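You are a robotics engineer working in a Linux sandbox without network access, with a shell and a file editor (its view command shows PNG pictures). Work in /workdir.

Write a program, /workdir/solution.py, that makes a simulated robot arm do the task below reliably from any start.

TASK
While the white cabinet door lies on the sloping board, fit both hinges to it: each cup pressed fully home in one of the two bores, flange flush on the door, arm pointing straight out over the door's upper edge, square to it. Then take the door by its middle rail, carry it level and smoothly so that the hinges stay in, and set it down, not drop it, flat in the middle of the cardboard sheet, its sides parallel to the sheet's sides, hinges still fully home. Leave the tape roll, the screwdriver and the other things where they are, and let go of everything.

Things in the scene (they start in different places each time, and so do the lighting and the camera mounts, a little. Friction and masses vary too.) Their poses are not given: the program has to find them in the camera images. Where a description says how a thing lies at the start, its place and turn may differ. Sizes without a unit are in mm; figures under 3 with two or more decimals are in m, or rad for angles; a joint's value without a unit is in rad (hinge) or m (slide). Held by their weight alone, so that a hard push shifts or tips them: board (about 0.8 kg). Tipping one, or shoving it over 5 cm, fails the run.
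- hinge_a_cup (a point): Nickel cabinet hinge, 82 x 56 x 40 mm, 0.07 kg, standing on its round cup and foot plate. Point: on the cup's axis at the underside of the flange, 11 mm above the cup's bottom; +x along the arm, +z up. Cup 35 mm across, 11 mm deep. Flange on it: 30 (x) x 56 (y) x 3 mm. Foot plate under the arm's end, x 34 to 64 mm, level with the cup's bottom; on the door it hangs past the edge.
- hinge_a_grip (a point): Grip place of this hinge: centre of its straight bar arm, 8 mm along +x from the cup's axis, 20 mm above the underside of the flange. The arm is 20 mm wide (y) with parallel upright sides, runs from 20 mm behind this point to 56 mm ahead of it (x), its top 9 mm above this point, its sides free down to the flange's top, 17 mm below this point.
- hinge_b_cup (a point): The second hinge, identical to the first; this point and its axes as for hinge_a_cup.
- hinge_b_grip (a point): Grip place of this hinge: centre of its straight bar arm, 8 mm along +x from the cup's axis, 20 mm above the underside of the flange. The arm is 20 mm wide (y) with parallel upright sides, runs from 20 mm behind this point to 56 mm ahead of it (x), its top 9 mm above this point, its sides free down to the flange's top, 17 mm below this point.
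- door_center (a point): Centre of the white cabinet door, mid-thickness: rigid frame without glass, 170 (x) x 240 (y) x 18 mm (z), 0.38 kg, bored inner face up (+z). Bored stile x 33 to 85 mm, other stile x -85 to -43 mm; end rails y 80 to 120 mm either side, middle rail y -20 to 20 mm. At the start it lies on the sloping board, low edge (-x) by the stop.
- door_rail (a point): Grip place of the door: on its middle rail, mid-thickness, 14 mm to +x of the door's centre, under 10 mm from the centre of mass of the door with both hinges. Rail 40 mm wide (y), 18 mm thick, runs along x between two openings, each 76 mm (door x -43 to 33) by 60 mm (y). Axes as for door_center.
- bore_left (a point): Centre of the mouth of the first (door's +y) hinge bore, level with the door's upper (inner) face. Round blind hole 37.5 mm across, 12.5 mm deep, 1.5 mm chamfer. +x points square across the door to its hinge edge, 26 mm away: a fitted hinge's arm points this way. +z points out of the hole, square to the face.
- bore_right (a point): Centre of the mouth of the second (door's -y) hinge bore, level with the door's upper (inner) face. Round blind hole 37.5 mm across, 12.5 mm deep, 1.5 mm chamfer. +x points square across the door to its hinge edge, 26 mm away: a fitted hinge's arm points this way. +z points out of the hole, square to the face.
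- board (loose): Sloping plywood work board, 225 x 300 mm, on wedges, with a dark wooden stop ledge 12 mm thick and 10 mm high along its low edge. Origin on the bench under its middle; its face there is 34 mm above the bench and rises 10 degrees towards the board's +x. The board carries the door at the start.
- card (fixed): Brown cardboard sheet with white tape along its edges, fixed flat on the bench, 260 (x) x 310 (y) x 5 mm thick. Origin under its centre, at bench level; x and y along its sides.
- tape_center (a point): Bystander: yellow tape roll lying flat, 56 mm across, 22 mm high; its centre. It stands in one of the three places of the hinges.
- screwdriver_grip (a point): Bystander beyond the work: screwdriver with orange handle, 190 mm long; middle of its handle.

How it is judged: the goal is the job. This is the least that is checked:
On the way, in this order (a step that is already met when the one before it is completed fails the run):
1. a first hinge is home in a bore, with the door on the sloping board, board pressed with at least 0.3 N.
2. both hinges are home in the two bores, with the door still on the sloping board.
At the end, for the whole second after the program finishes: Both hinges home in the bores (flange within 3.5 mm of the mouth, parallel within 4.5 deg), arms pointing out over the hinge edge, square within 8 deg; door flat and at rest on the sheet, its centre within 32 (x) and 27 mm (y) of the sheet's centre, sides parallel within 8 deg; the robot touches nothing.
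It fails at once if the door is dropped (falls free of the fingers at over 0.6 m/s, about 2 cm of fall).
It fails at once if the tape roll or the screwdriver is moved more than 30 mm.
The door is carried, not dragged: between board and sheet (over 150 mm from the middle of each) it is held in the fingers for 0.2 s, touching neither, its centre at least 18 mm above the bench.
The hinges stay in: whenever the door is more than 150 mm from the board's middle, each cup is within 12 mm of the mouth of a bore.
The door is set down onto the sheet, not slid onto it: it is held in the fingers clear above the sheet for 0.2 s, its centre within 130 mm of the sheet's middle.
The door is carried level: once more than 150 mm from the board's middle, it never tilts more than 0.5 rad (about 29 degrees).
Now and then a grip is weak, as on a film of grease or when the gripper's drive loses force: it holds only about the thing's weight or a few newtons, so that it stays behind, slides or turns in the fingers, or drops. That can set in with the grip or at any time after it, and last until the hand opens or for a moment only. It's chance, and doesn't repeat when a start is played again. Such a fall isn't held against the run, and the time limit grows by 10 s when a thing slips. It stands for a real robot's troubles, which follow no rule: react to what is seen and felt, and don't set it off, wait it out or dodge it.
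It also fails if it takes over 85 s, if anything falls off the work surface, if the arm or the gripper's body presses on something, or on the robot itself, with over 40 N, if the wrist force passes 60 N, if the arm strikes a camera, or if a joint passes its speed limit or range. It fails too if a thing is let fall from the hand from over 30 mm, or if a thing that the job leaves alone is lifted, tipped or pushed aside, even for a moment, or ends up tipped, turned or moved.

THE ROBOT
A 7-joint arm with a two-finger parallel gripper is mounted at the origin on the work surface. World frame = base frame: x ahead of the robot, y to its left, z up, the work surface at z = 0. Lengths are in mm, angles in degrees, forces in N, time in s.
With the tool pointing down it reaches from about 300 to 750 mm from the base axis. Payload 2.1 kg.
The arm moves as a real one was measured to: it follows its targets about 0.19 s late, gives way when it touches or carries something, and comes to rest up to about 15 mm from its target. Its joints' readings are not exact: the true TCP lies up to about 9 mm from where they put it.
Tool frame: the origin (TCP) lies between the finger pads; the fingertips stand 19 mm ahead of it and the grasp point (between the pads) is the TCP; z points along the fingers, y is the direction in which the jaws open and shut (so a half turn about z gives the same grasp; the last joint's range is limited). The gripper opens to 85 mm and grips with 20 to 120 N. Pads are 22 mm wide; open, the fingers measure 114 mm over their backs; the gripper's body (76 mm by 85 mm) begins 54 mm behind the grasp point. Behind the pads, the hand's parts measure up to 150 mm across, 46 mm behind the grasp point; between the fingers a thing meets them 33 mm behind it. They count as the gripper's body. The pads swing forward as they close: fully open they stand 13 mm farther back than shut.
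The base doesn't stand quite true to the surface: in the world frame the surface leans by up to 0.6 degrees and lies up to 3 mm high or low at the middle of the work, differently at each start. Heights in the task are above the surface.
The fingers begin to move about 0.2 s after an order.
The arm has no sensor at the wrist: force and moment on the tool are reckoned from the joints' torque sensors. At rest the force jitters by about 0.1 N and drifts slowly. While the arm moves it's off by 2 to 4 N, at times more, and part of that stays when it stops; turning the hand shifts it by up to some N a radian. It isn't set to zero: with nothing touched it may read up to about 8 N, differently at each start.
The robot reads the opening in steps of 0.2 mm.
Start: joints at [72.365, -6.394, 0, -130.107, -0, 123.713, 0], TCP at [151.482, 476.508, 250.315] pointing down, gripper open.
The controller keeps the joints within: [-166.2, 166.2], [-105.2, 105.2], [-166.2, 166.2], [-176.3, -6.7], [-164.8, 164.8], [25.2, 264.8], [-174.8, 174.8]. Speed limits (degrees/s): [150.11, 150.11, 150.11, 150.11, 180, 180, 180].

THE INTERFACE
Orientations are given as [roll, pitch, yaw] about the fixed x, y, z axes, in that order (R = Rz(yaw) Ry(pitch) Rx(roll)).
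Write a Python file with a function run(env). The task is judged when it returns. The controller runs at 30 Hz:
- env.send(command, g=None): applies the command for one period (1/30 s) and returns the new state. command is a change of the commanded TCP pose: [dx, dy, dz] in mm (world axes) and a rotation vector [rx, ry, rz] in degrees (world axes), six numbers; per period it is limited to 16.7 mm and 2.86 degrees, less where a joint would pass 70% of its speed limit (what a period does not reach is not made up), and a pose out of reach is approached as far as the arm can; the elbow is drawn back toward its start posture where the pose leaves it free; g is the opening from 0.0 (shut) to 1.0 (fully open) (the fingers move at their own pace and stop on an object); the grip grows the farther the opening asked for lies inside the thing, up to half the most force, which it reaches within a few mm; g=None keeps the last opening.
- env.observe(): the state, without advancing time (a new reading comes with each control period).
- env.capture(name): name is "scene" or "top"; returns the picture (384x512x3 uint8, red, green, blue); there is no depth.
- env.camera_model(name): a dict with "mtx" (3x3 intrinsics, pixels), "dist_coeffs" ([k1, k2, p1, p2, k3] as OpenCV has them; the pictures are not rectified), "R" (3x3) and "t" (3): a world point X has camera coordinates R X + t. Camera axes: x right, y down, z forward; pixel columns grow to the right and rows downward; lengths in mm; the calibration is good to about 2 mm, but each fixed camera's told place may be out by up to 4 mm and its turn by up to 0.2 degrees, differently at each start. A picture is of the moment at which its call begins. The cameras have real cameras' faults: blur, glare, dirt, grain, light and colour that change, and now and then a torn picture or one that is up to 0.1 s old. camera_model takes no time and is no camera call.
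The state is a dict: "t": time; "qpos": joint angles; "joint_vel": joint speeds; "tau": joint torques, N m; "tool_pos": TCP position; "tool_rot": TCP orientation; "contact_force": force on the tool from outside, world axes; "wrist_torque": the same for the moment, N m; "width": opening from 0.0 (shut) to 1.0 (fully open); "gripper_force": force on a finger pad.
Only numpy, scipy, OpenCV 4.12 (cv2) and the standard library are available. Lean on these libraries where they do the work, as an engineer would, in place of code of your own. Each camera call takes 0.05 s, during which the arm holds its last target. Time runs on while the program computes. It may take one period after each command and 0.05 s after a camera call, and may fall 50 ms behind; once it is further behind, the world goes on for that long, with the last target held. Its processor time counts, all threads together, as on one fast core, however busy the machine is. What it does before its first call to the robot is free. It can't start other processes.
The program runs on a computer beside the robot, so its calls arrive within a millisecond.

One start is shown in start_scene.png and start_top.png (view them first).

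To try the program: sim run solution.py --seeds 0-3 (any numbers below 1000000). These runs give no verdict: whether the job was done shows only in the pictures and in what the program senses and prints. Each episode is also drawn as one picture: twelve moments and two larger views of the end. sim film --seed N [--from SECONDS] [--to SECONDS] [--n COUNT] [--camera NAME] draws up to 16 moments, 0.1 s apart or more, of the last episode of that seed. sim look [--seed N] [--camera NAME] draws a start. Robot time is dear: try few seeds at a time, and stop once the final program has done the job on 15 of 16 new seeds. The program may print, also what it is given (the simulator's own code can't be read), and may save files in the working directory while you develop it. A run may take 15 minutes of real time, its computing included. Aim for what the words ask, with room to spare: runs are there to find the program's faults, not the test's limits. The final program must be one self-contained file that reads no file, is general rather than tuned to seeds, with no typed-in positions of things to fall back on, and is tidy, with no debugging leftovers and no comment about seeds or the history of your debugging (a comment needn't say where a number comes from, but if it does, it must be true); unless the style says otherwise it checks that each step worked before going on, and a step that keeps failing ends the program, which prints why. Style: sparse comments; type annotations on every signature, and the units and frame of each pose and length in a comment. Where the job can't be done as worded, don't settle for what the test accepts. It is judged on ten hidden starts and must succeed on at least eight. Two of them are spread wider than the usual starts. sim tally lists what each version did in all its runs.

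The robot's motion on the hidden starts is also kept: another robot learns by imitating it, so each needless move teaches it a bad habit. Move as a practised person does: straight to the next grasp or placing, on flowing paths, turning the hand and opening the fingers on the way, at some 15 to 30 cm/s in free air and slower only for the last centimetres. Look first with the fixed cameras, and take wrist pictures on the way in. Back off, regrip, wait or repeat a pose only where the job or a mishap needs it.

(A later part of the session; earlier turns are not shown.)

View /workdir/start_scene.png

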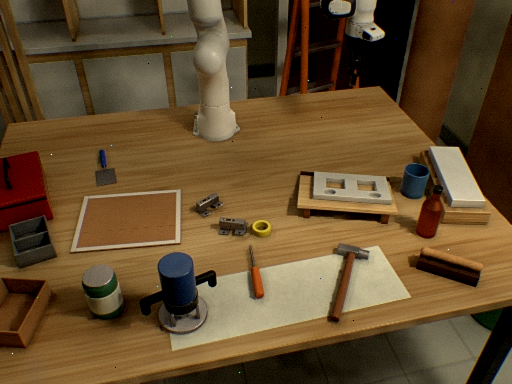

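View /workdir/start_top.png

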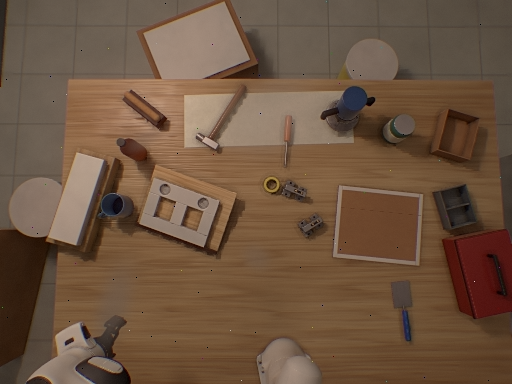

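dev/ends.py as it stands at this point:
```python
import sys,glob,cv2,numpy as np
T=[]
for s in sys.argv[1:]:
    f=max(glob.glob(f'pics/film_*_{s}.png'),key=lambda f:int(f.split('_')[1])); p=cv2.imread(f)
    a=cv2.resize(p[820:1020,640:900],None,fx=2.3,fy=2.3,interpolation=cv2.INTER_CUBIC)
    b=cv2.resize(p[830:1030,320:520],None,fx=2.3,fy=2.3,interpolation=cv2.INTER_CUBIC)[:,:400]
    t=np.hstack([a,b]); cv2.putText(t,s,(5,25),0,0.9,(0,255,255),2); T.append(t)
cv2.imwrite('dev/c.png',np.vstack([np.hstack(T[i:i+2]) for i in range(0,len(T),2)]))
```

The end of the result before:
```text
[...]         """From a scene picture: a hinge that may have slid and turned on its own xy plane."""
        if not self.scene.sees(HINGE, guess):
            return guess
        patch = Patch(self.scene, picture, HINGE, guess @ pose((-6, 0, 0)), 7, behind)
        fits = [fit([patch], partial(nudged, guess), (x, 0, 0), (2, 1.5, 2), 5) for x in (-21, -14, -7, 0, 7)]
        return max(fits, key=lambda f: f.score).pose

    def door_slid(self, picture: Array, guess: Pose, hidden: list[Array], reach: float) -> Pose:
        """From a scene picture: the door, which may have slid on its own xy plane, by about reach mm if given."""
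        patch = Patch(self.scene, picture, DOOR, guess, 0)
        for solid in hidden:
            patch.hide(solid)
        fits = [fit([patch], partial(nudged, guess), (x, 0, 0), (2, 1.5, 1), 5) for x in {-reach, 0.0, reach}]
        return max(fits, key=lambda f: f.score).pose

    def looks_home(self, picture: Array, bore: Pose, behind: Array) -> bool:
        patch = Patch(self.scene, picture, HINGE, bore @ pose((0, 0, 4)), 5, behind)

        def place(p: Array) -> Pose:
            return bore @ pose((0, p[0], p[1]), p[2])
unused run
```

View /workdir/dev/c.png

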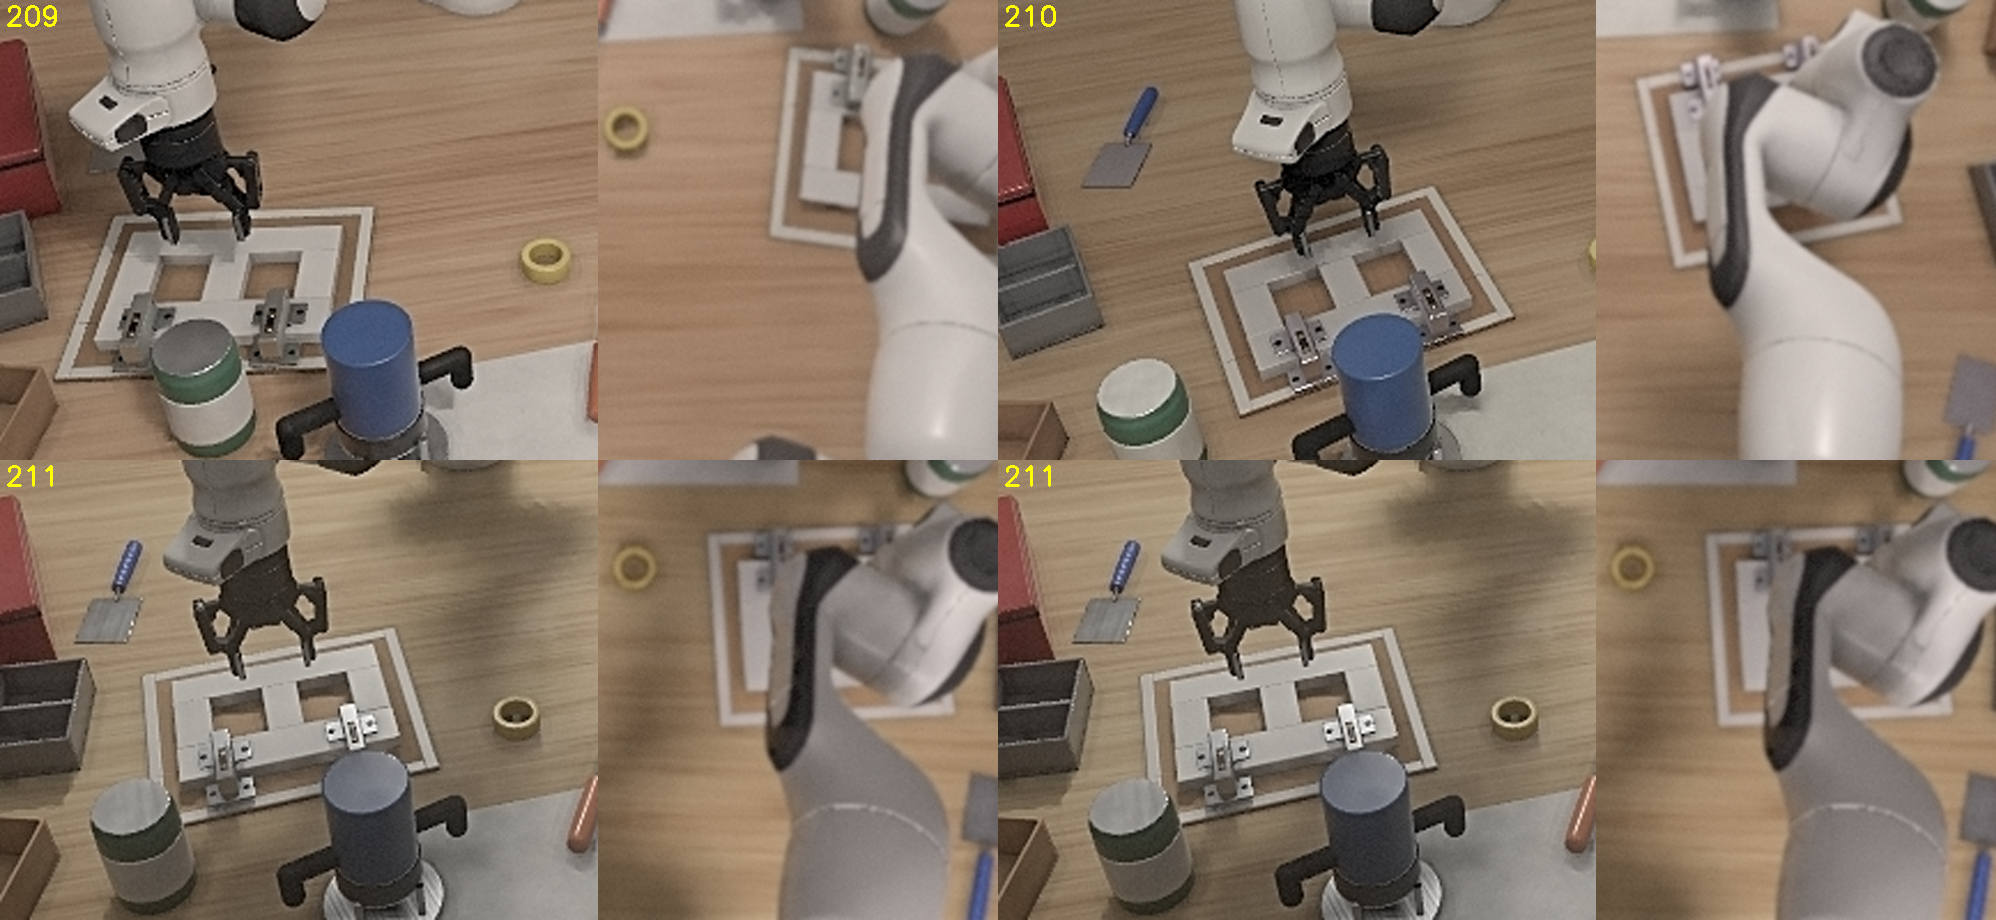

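```bash
cd /workdir && md5sum solution.py; sim run solution.py --seeds 400-403 | grep -v drawn; python dev/ends.py 400 401 402 403; sim tally | tail -1
```

View /workdir/dev/c.png

```text
a561c722dbb8b16c52031d509a628098  solution.py
seed 400: ran (33.51 s, 0.78 s of it while the program computed)
  peaks (forces smoothed over 0.04 s; joint_speed as a share of its limit): {'wrist_N': 12.96, 'joint_speed': 0.57}
  printed:
    Done: both hinges are home and the door lies on the sheet.
seed 401: ran (33.87 s, 0.83 s of it while the program computed)
  peaks (forces smoothed over 0.04 s; joint_speed as a share of its limit): {'wrist_N': 9.03, 'joint_speed': 0.54}
  printed:
    Done: both hinges are home and the door lies on the sheet.
seed 402: ran (32.78 s, 0.82 s of it while the program computed)
  peaks (forces smoothed over 0.04 s; joint_speed as a share of its limit): {'wrist_N': 10.35, 'joint_speed': 0.36}
  printed:
    Done: both hinges are home and the door lies on the sheet.
seed 403: ran (32.49 s, 0.69 s of it while the program computed)
  peaks (forces smoothed over 0.04 s; joint_speed as a share of its limit): {'wrist_N': 12.59, 'joint_speed': 0.34}
  printed:
    Done: both hinges are home and the door lies on the sheet.
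4 run
version 26, solution.py as it stands: 4 runs, on seeds 400-403; peak wrist force 13 N, highest fall 0 mm, largest shift of a thing to be left alone 0 mm
```

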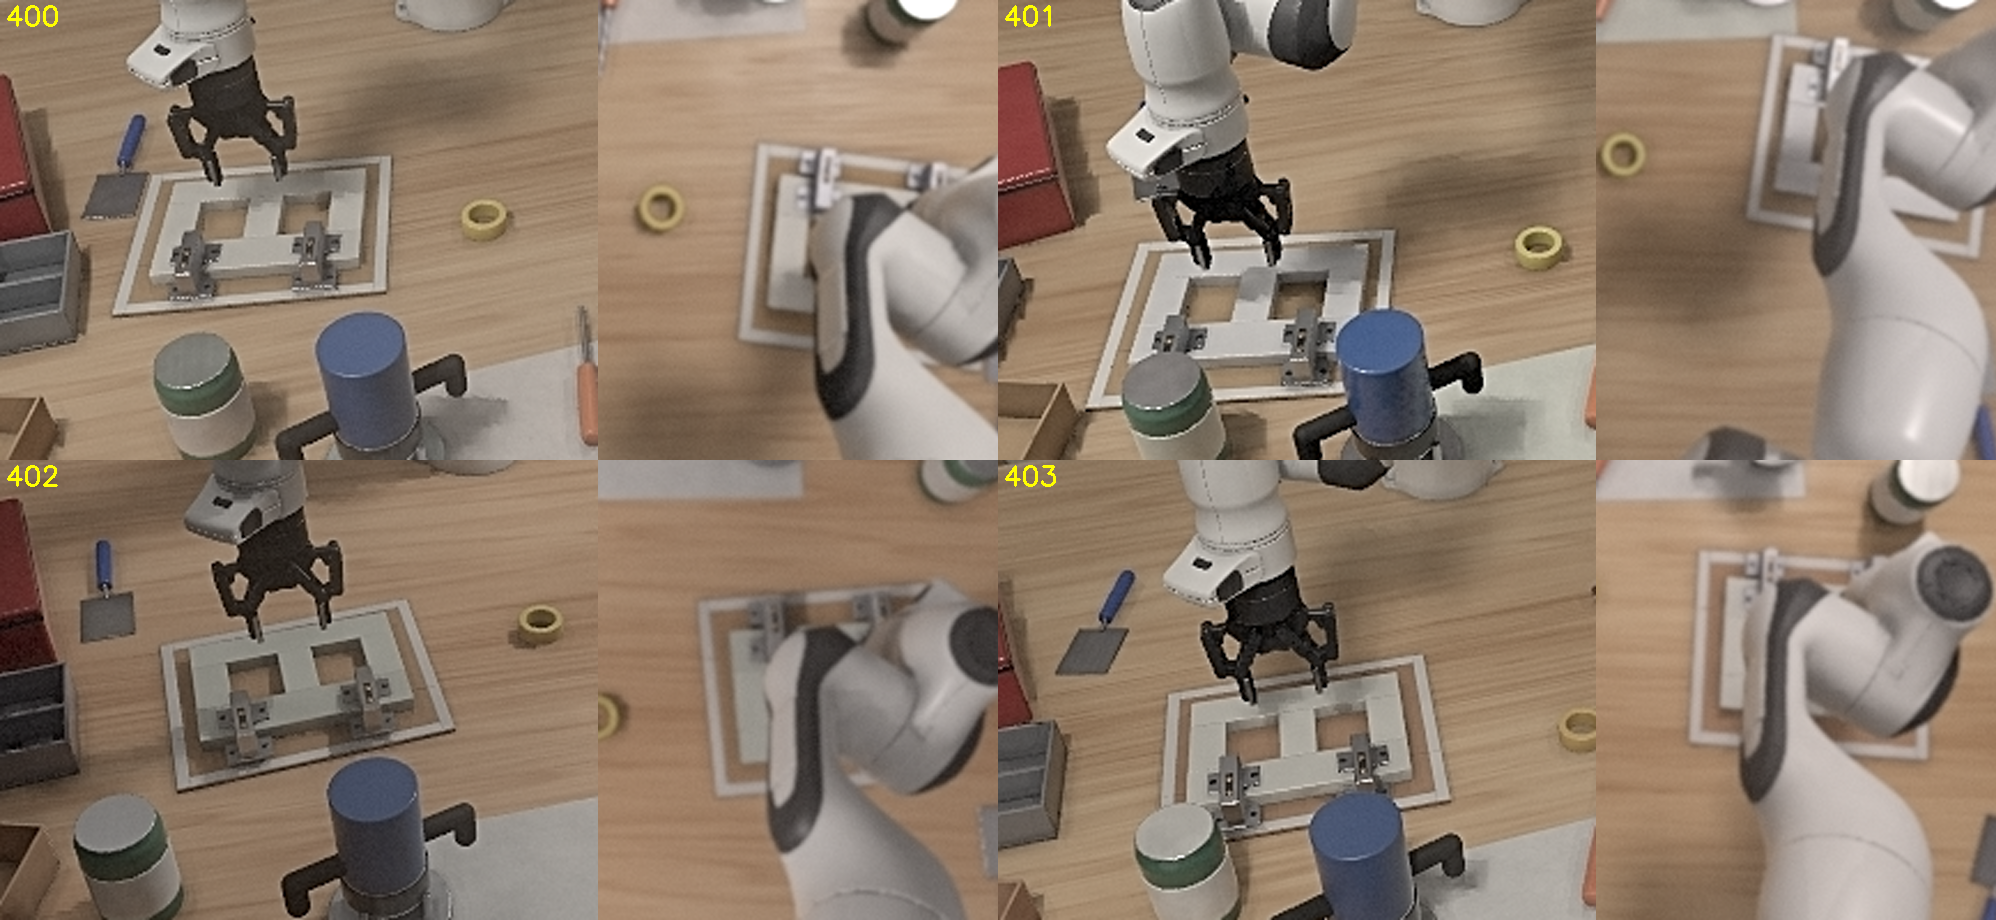

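```bash
cd /workdir && sim run solution.py --seeds 404-407 | grep -v drawn; python dev/ends.py 404 405 406 407; sim tally | tail -1
```

View /workdir/dev/c.png

```text
seed 404: ran (32.0 s, 1.0 s of it while the program computed)
  peaks (forces smoothed over 0.04 s; joint_speed as a share of its limit): {'wrist_N': 10.85, 'joint_speed': 0.34}
  printed:
    Done: both hinges are home and the door lies on the sheet.
seed 405: ran (31.86 s, 0.79 s of it while the program computed)
  peaks (forces smoothed over 0.04 s; joint_speed as a share of its limit): {'wrist_N': 14.03, 'joint_speed': 0.61}
  printed:
    Done: both hinges are home and the door lies on the sheet.
seed 406: ran (34.1 s, 0.87 s of it while the program computed)
  peaks (forces smoothed over 0.04 s; joint_speed as a share of its limit): {'wrist_N': 8.7, 'joint_speed': 0.51}
  printed:
    Done: both hinges are home and the door lies on the sheet.
seed 407: ran (31.3 s, 0.77 s of it while the program computed)
  peaks (forces smoothed over 0.04 s; joint_speed as a share of its limit): {'wrist_N': 12.53, 'joint_speed': 0.57}
  printed:
    Done: both hinges are home and the door lies on the sheet.
4 run
version 26, solution.py as it stands: 8 runs, on seeds 400-407; peak wrist force 14 N, highest fall 0 mm, largest shift of a thing to be left alone 0 mm
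```

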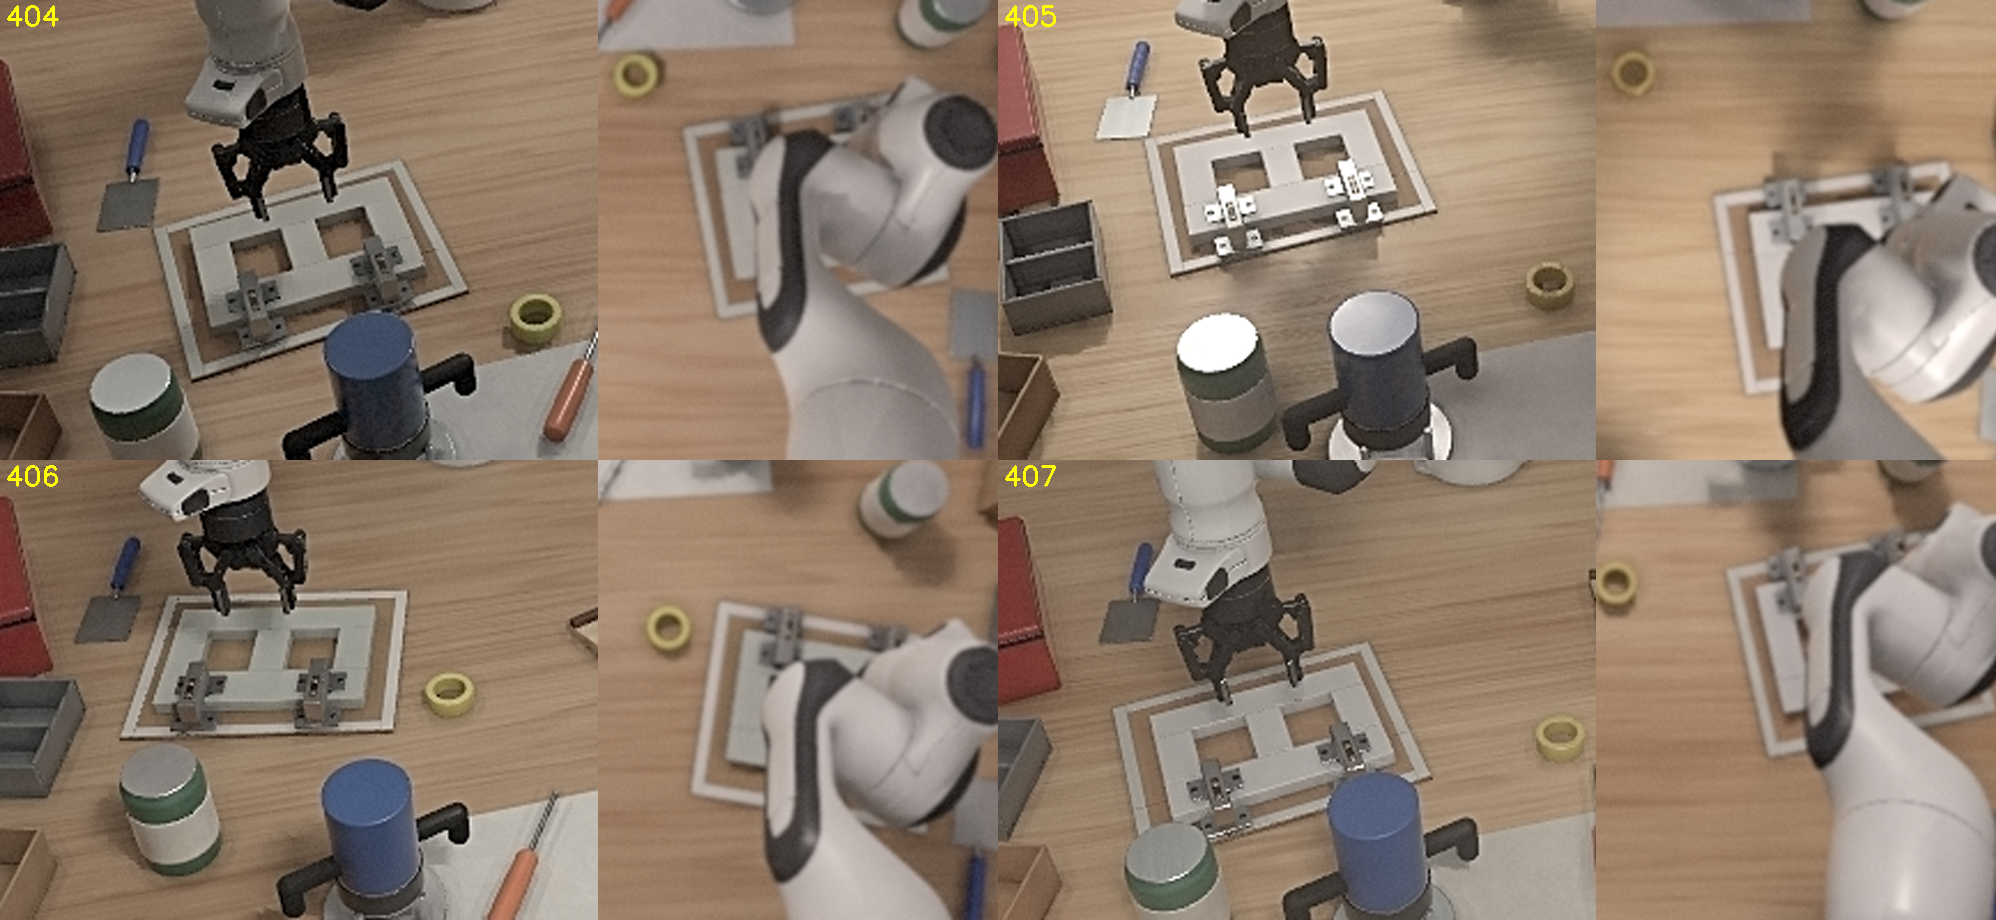

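```bash
cd /workdir && sim run solution.py --seeds 408-411 | grep -v drawn; python dev/ends.py 408 409 410 411; sim tally | tail -1
```

View /workdir/dev/c.png

```text
seed 408: ran (45.29 s, 2.02 s of it while the program computed)
  peaks (forces smoothed over 0.04 s; joint_speed as a share of its limit): {'wrist_N': 11.9, 'joint_speed': 0.41}
  printed:
    21.2 s: the cup stayed out of the bore
    24.4 s: the fingertips missed the hinge's flange
    Done: both hinges are home and the door lies on the sheet.
seed 409: ran (31.28 s, 0.78 s of it while the program computed)
  peaks (forces smoothed over 0.04 s; joint_speed as a share of its limit): {'wrist_N': 10.27, 'joint_speed': 0.57}
  printed:
    Done: both hinges are home and the door lies on the sheet.
seed 410: ran (32.74 s, 0.78 s of it while the program computed)
  peaks (forces smoothed over 0.04 s; joint_speed as a share of its limit): {'wrist_N': 13.07, 'joint_speed': 0.66}
  printed:
    Done: both hinges are home and the door lies on the sheet.
seed 411: ran (33.99 s, 0.79 s of it while the program computed)
  peaks (forces smoothed over 0.04 s; joint_speed as a share of its limit): {'wrist_N': 9.19, 'joint_speed': 0.64}
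  printed:
    Done: both hinges are home and the door lies on the sheet.
4 run
version 26, solution.py as it stands: 12 runs, on seeds 400-411; peak wrist force 14 N, highest fall 1 mm, largest shift of a thing to be left alone 3 mm
```

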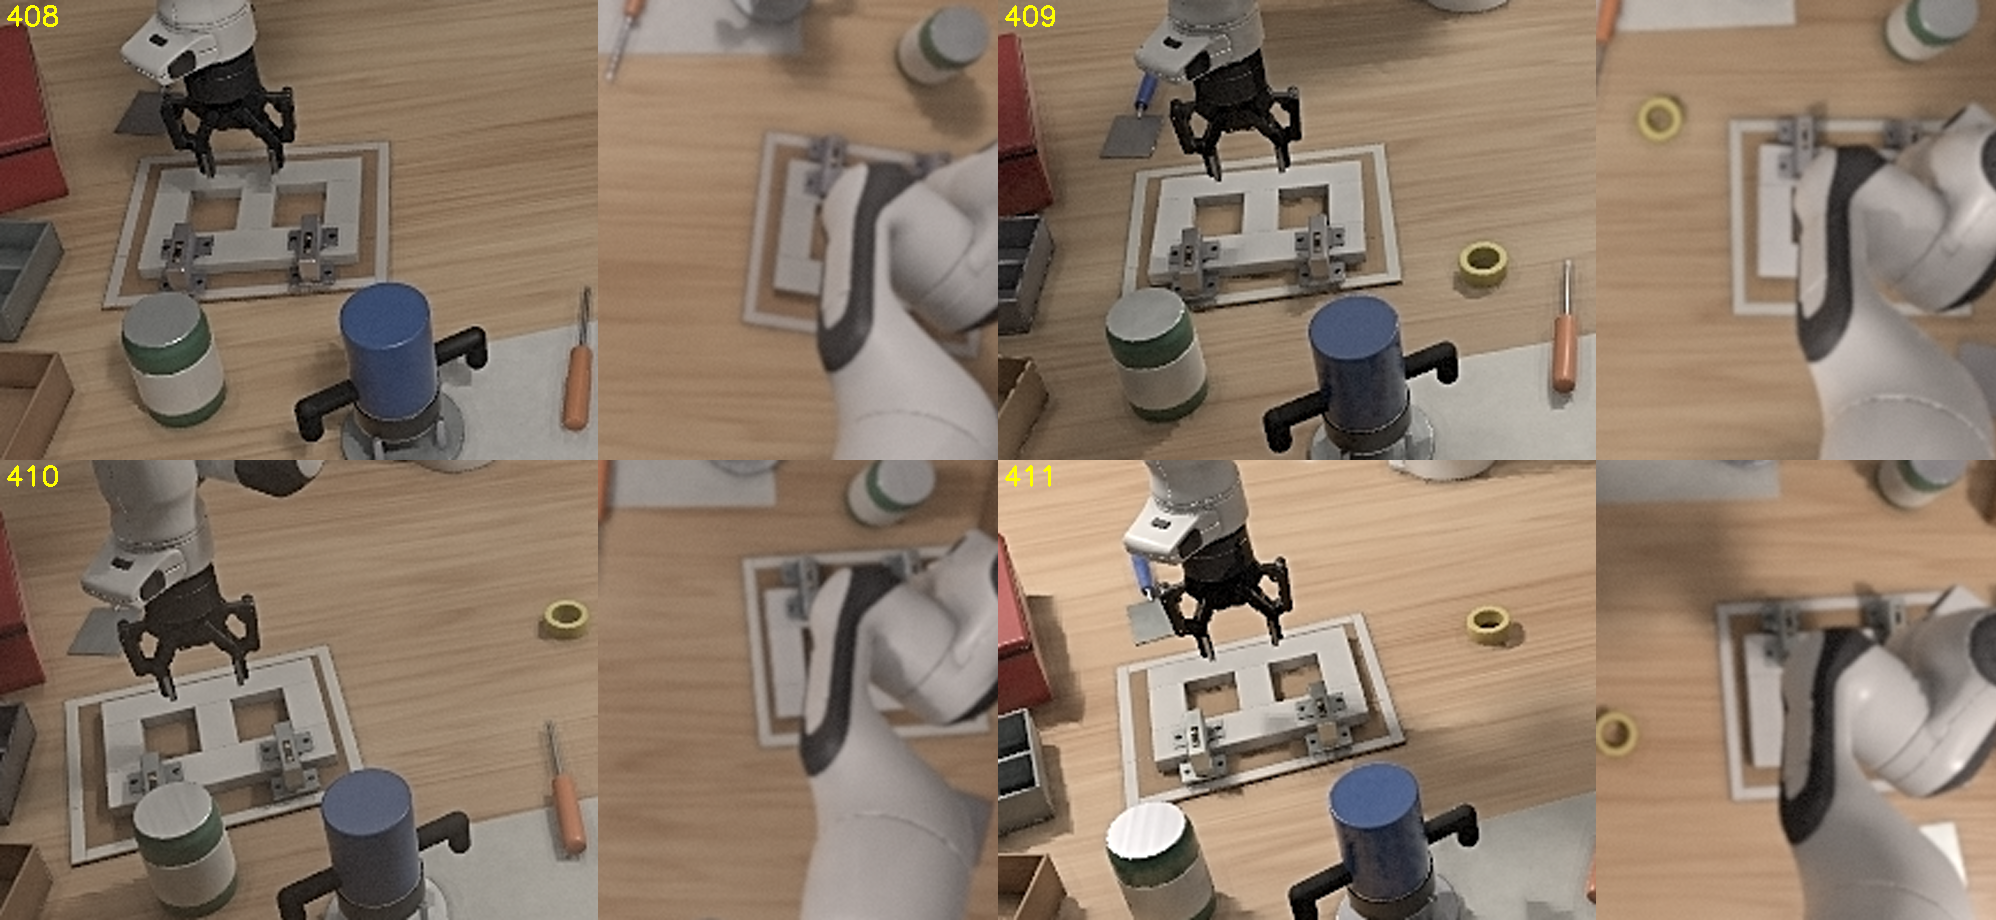

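```bash
cd /workdir && for s in 408 409 410 411; do sim film --seed $s --from 0 --to 60 --n 2 --camera scene; done; sim film --seed 408 --from 13 --to 35 --n 16; ls pics/film_*_408.png; sim --help 2>&1 | head -30
```

```text
picture: /workdir/pics/part_4_408.png
picture: /workdir/pics/part_5_409.png
picture: /workdir/pics/part_6_410.png
picture: /workdir/pics/part_7_411.png
picture: /workdir/pics/part_8_408.png
pics/film_129_408.png
usage: sim [-h] {run,look,film,tally} ...

positional arguments:
  {run,look,film,tally}

options:
  -h, --help            show this help message and exit
```

View /workdir/pics/part_8_408.png

```bash
cd /workdir && python - <<'EOF'
import cv2,numpy as np
R=[]
for f in ['part_4_408','part_5_409','part_6_410','part_7_411']:
    p=cv2.imread(f'pics/{f}.png'); print(p.shape); w=p.shape[1]//(2 if p.shape[1]/p.shape[0]<3 else 4); a,b=p[:,:w],p[:,w:2*w]
    d=np.clip(128+2*(a.astype('f4')-b),0,255).astype('u1'); R.append(cv2.resize(d,(1000,750),interpolation=cv2.INTER_CUBIC))
cv2.imwrite('dev/a.png',np.vstack([np.hstack(R[:2]),np.hstack(R[2:])]))
EOF
```

View /workdir/dev/a.png

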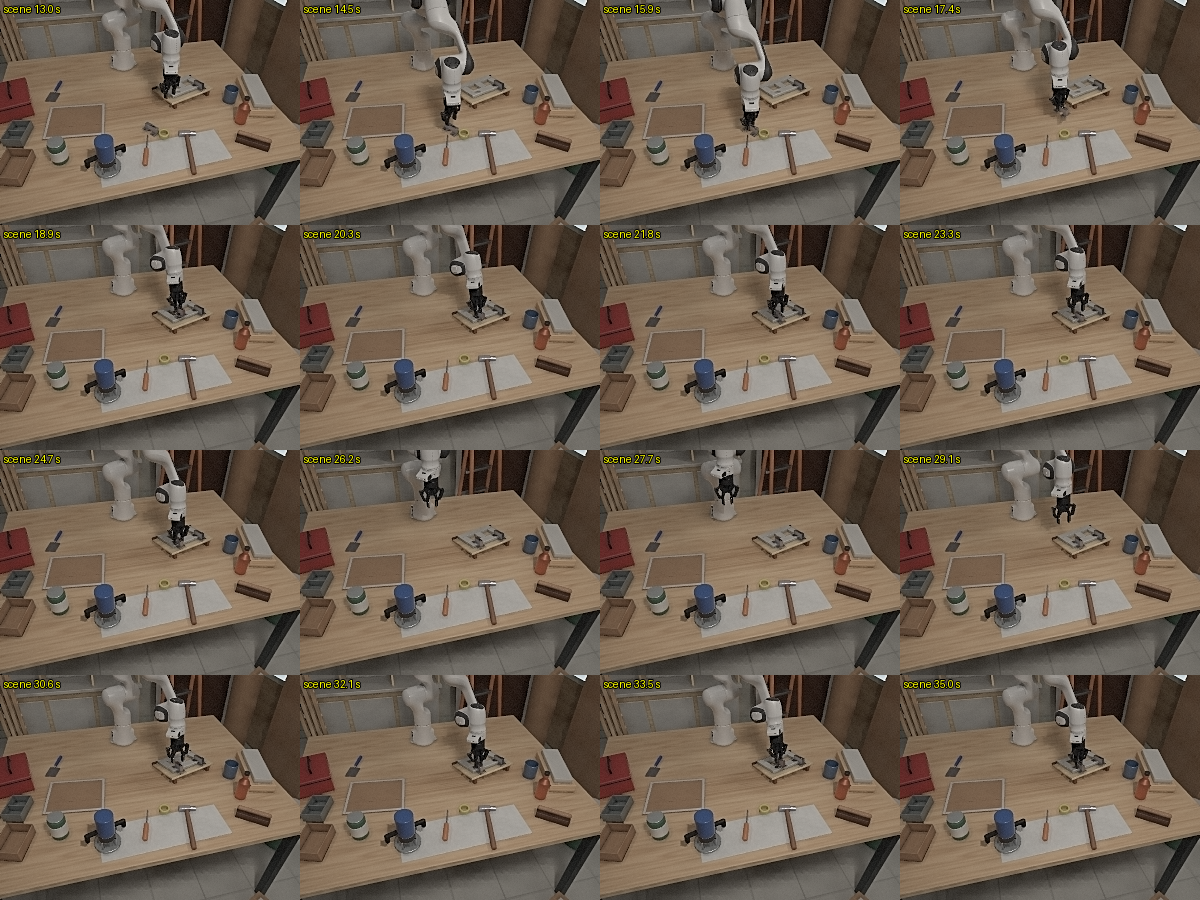

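```text
(450, 1200, 3)
(450, 1200, 3)
(450, 1200, 3)
(450, 1200, 3)
```

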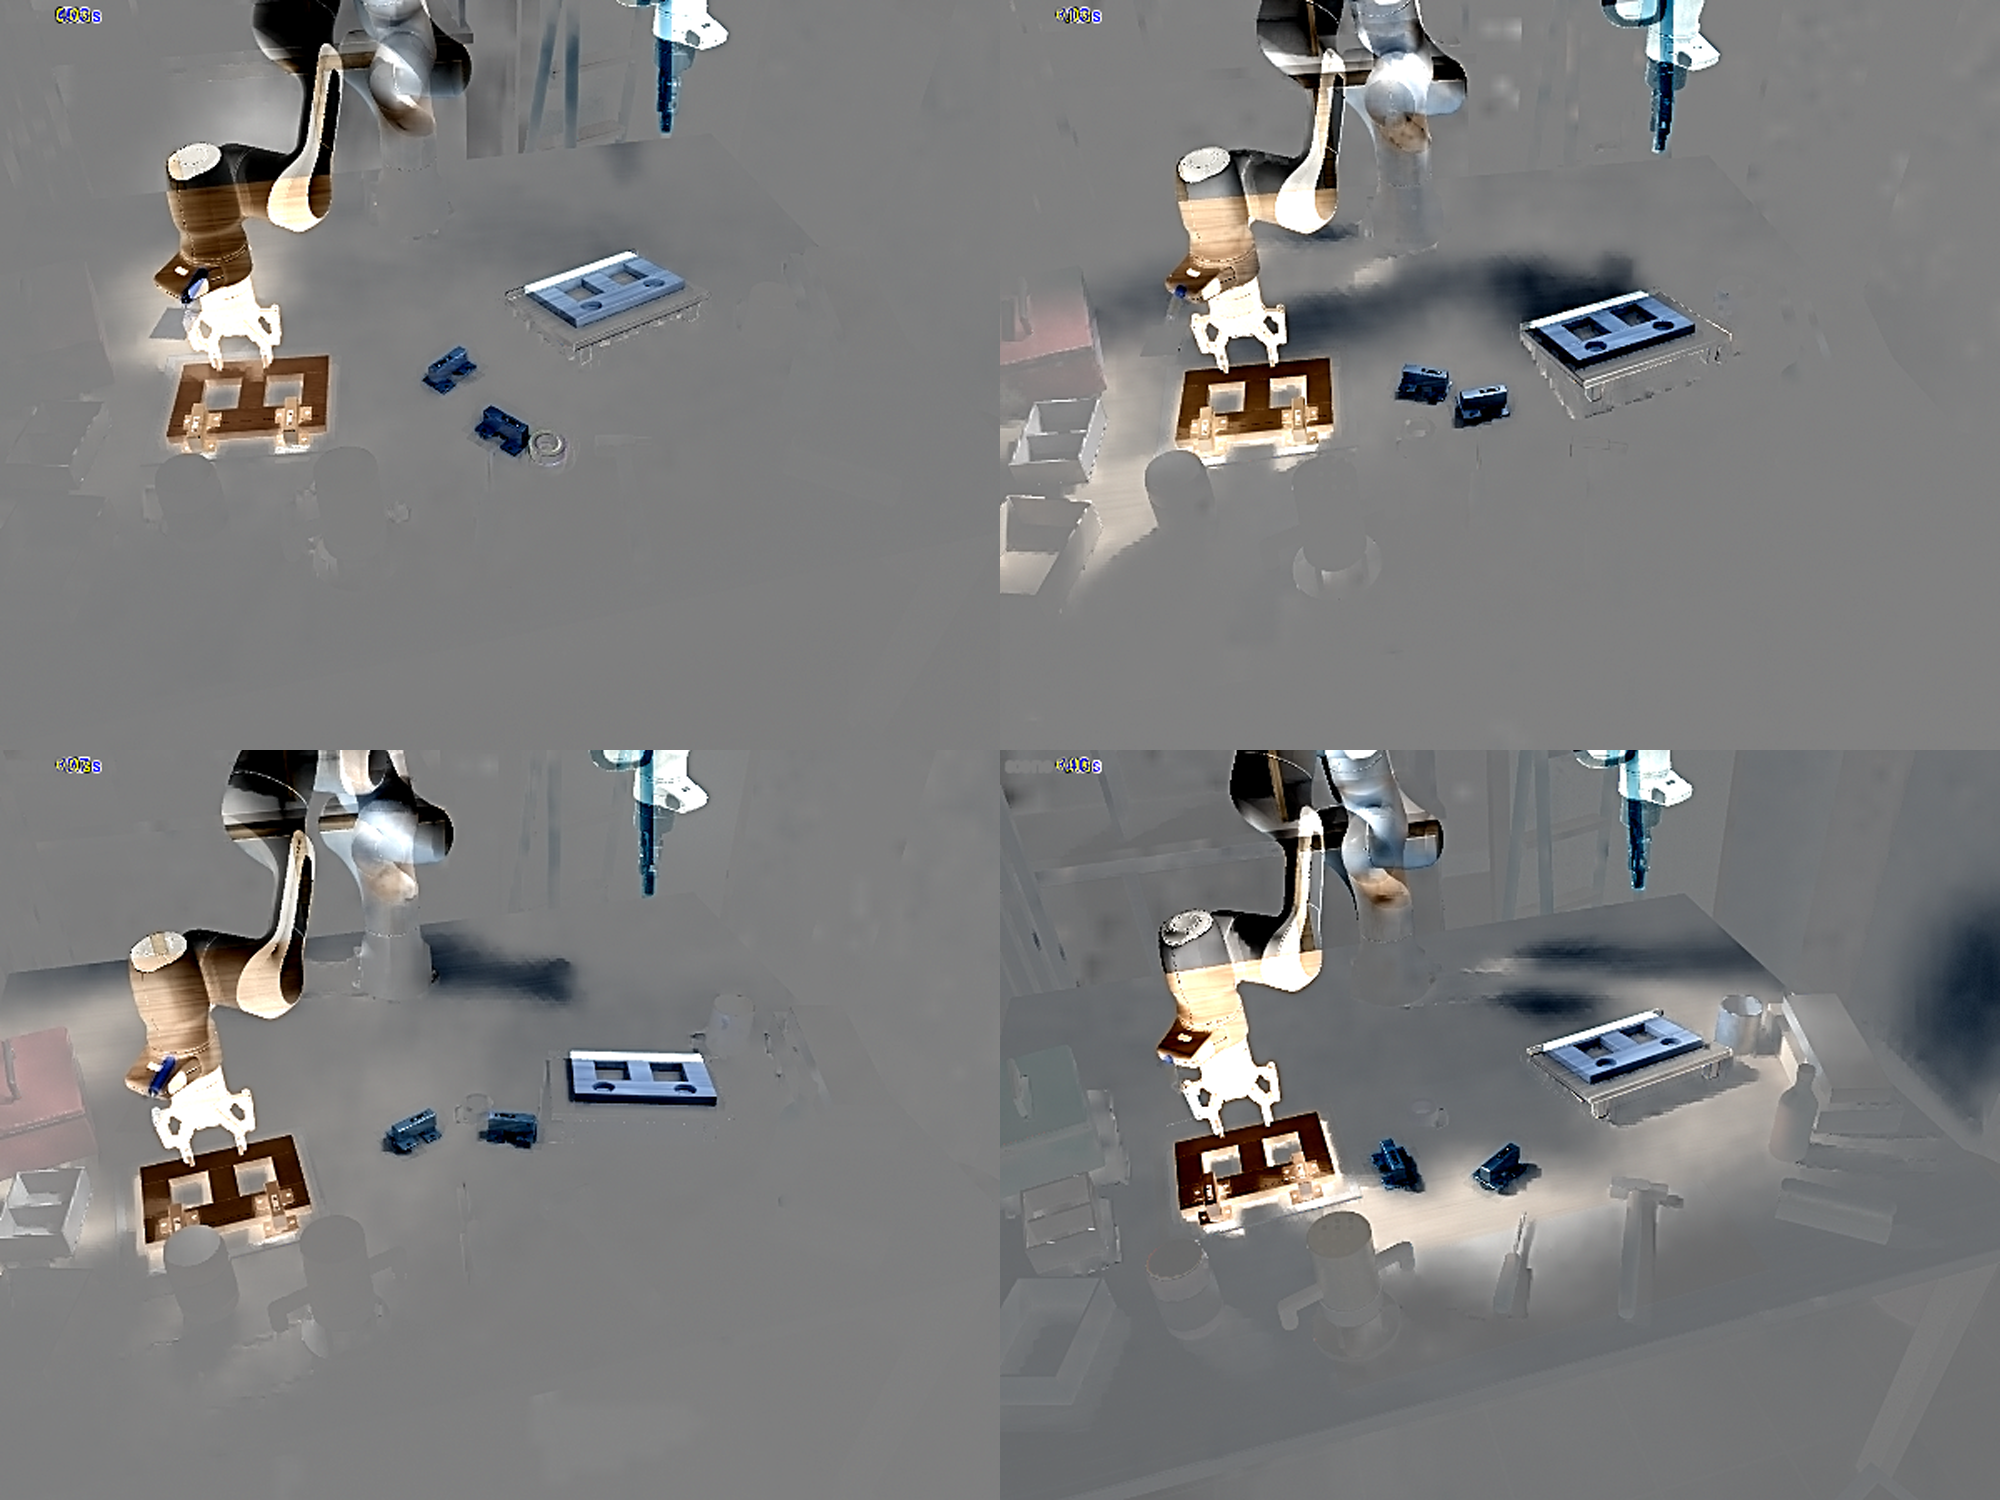

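```bash
cd /workdir && sim run solution.py --seeds 412-415 | grep -v drawn; python dev/ends.py 412 413 414 415; sim tally | tail -1; md5sum solution.py
```

View /workdir/dev/c.png

```text
seed 412: ran (31.37 s, 0.87 s of it while the program computed)
  peaks (forces smoothed over 0.04 s; joint_speed as a share of its limit): {'wrist_N': 9.59, 'joint_speed': 0.62}
  printed:
    Done: both hinges are home and the door lies on the sheet.
seed 413: ran (32.21 s, 0.78 s of it while the program computed)
  peaks (forces smoothed over 0.04 s; joint_speed as a share of its limit): {'wrist_N': 9.56, 'joint_speed': 0.33}
  printed:
    Done: both hinges are home and the door lies on the sheet.
seed 414: ran (32.5 s, 0.93 s of it while the program computed)
  peaks (forces smoothed over 0.04 s; joint_speed as a share of its limit): {'wrist_N': 11.12, 'joint_speed': 0.59}
  printed:
    Done: both hinges are home and the door lies on the sheet.
seed 415: ran (33.36 s, 0.79 s of it while the program computed)
  peaks (forces smoothed over 0.04 s; joint_speed as a share of its limit): {'wrist_N': 10.09, 'joint_speed': 0.69}
  printed:
    Done: both hinges are home and the door lies on the sheet.
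4 run
version 26, solution.py as it stands: 16 runs, on seeds 400-415; peak wrist force 14 N, highest fall 1 mm, largest shift of a thing to be left alone 3 mm
a561c722dbb8b16c52031d509a628098  solution.py
```

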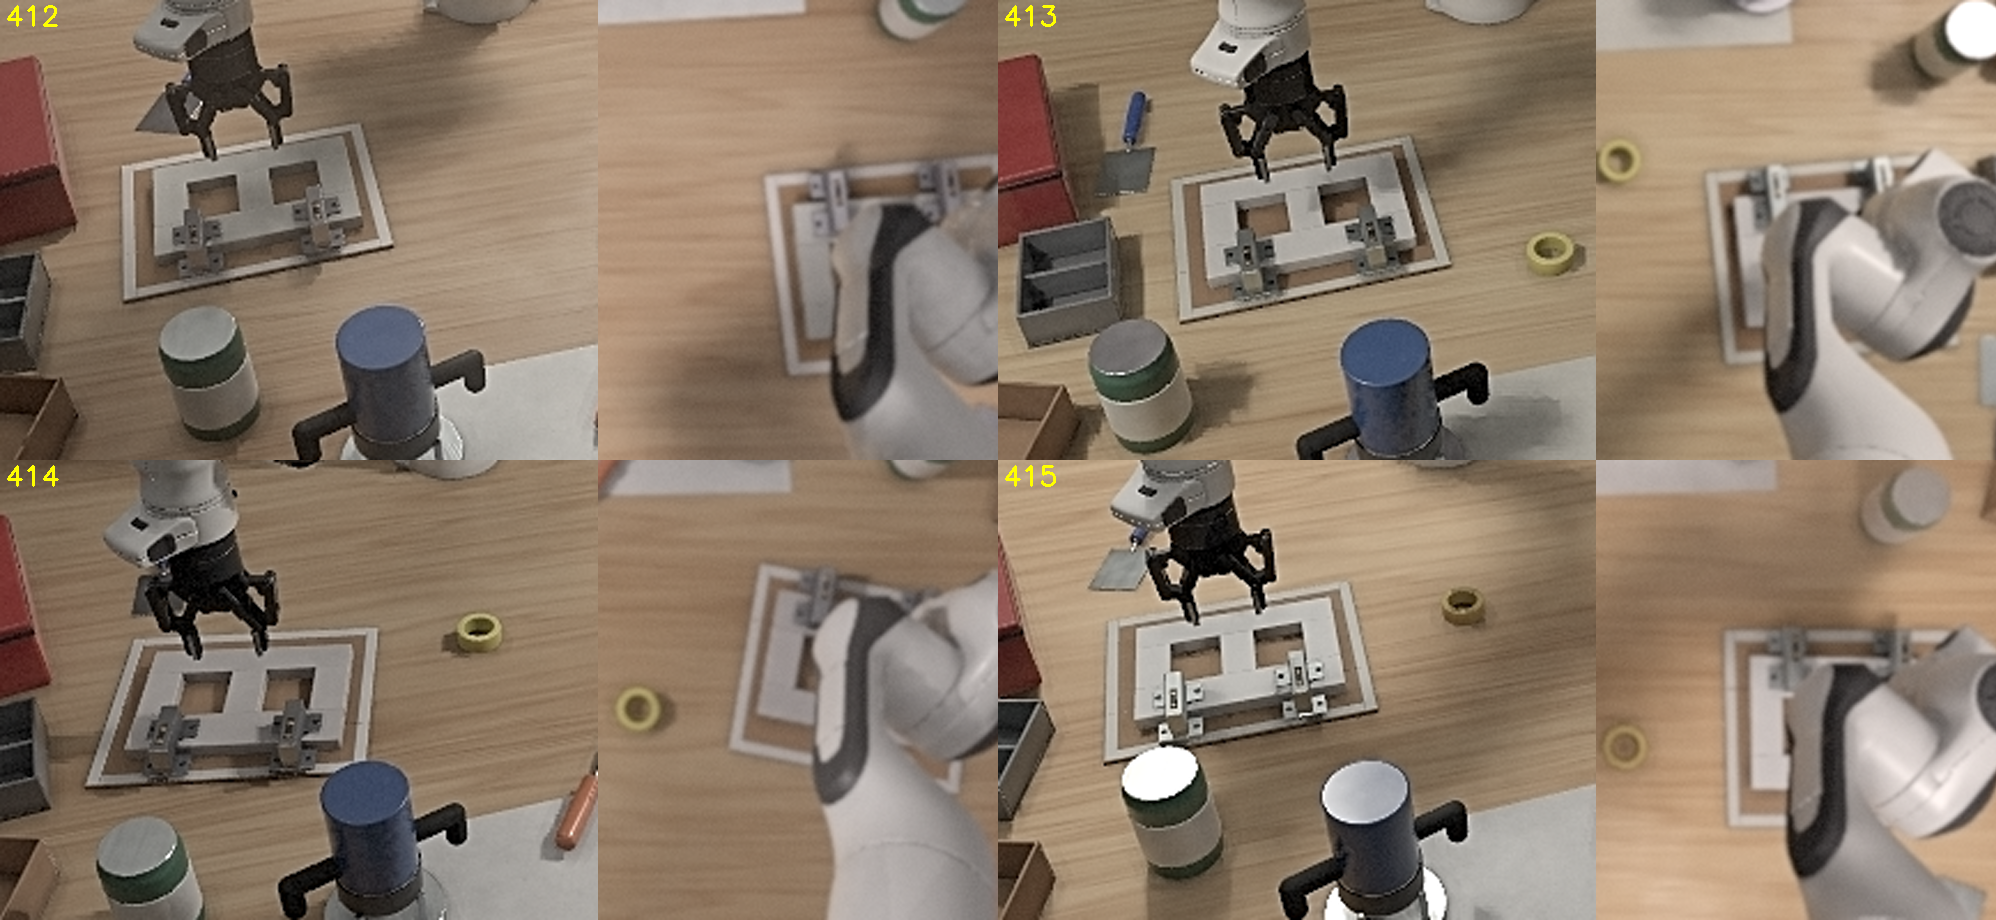

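```bash
cd /workdir && for s in 412 413 414 415; do sim film --seed $s --from 0 --to 60 --n 2 --camera scene; done | sed 's/picture: //' > dev/o.txt; python - <<'EOF'
import cv2,numpy as np
R=[]
for f in open('dev/o.txt').read().split():
    p=cv2.imread(f); a,b=p[:,:600],p[:,600:]
    R.append(cv2.resize(np.clip(128+2*(a.astype('f4')-b),0,255).astype('u1'),(1000,750),interpolation=cv2.INTER_CUBIC))
cv2.imwrite('dev/a.png',np.vstack([np.hstack(R[:2]),np.hstack(R[2:])]))
EOF
```

View /workdir/dev/a.png

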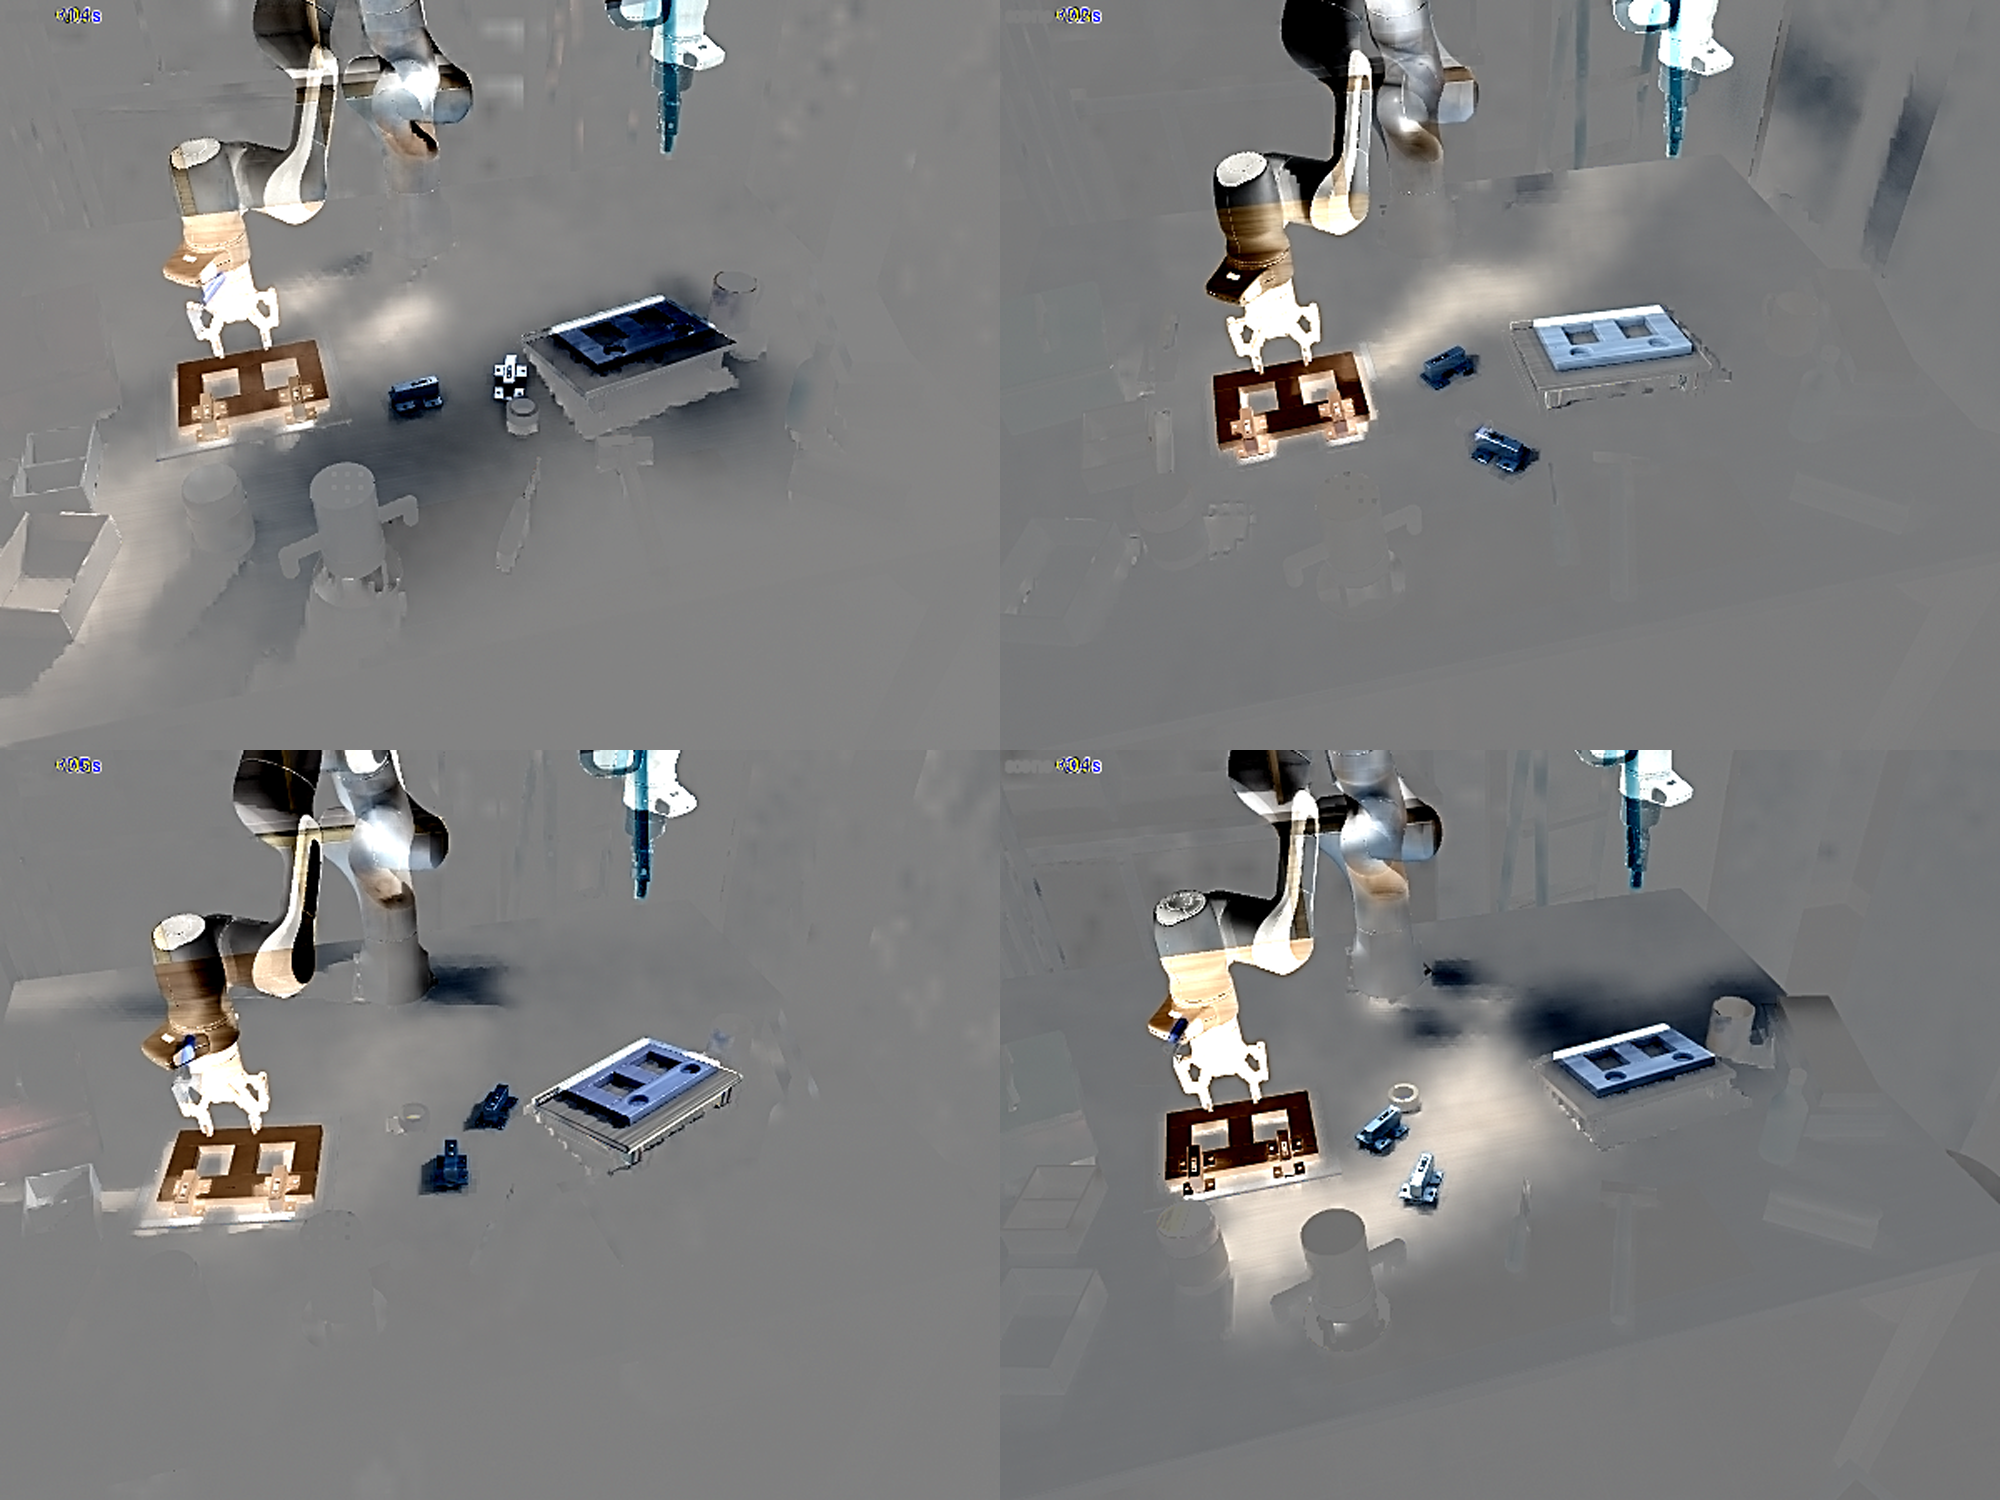

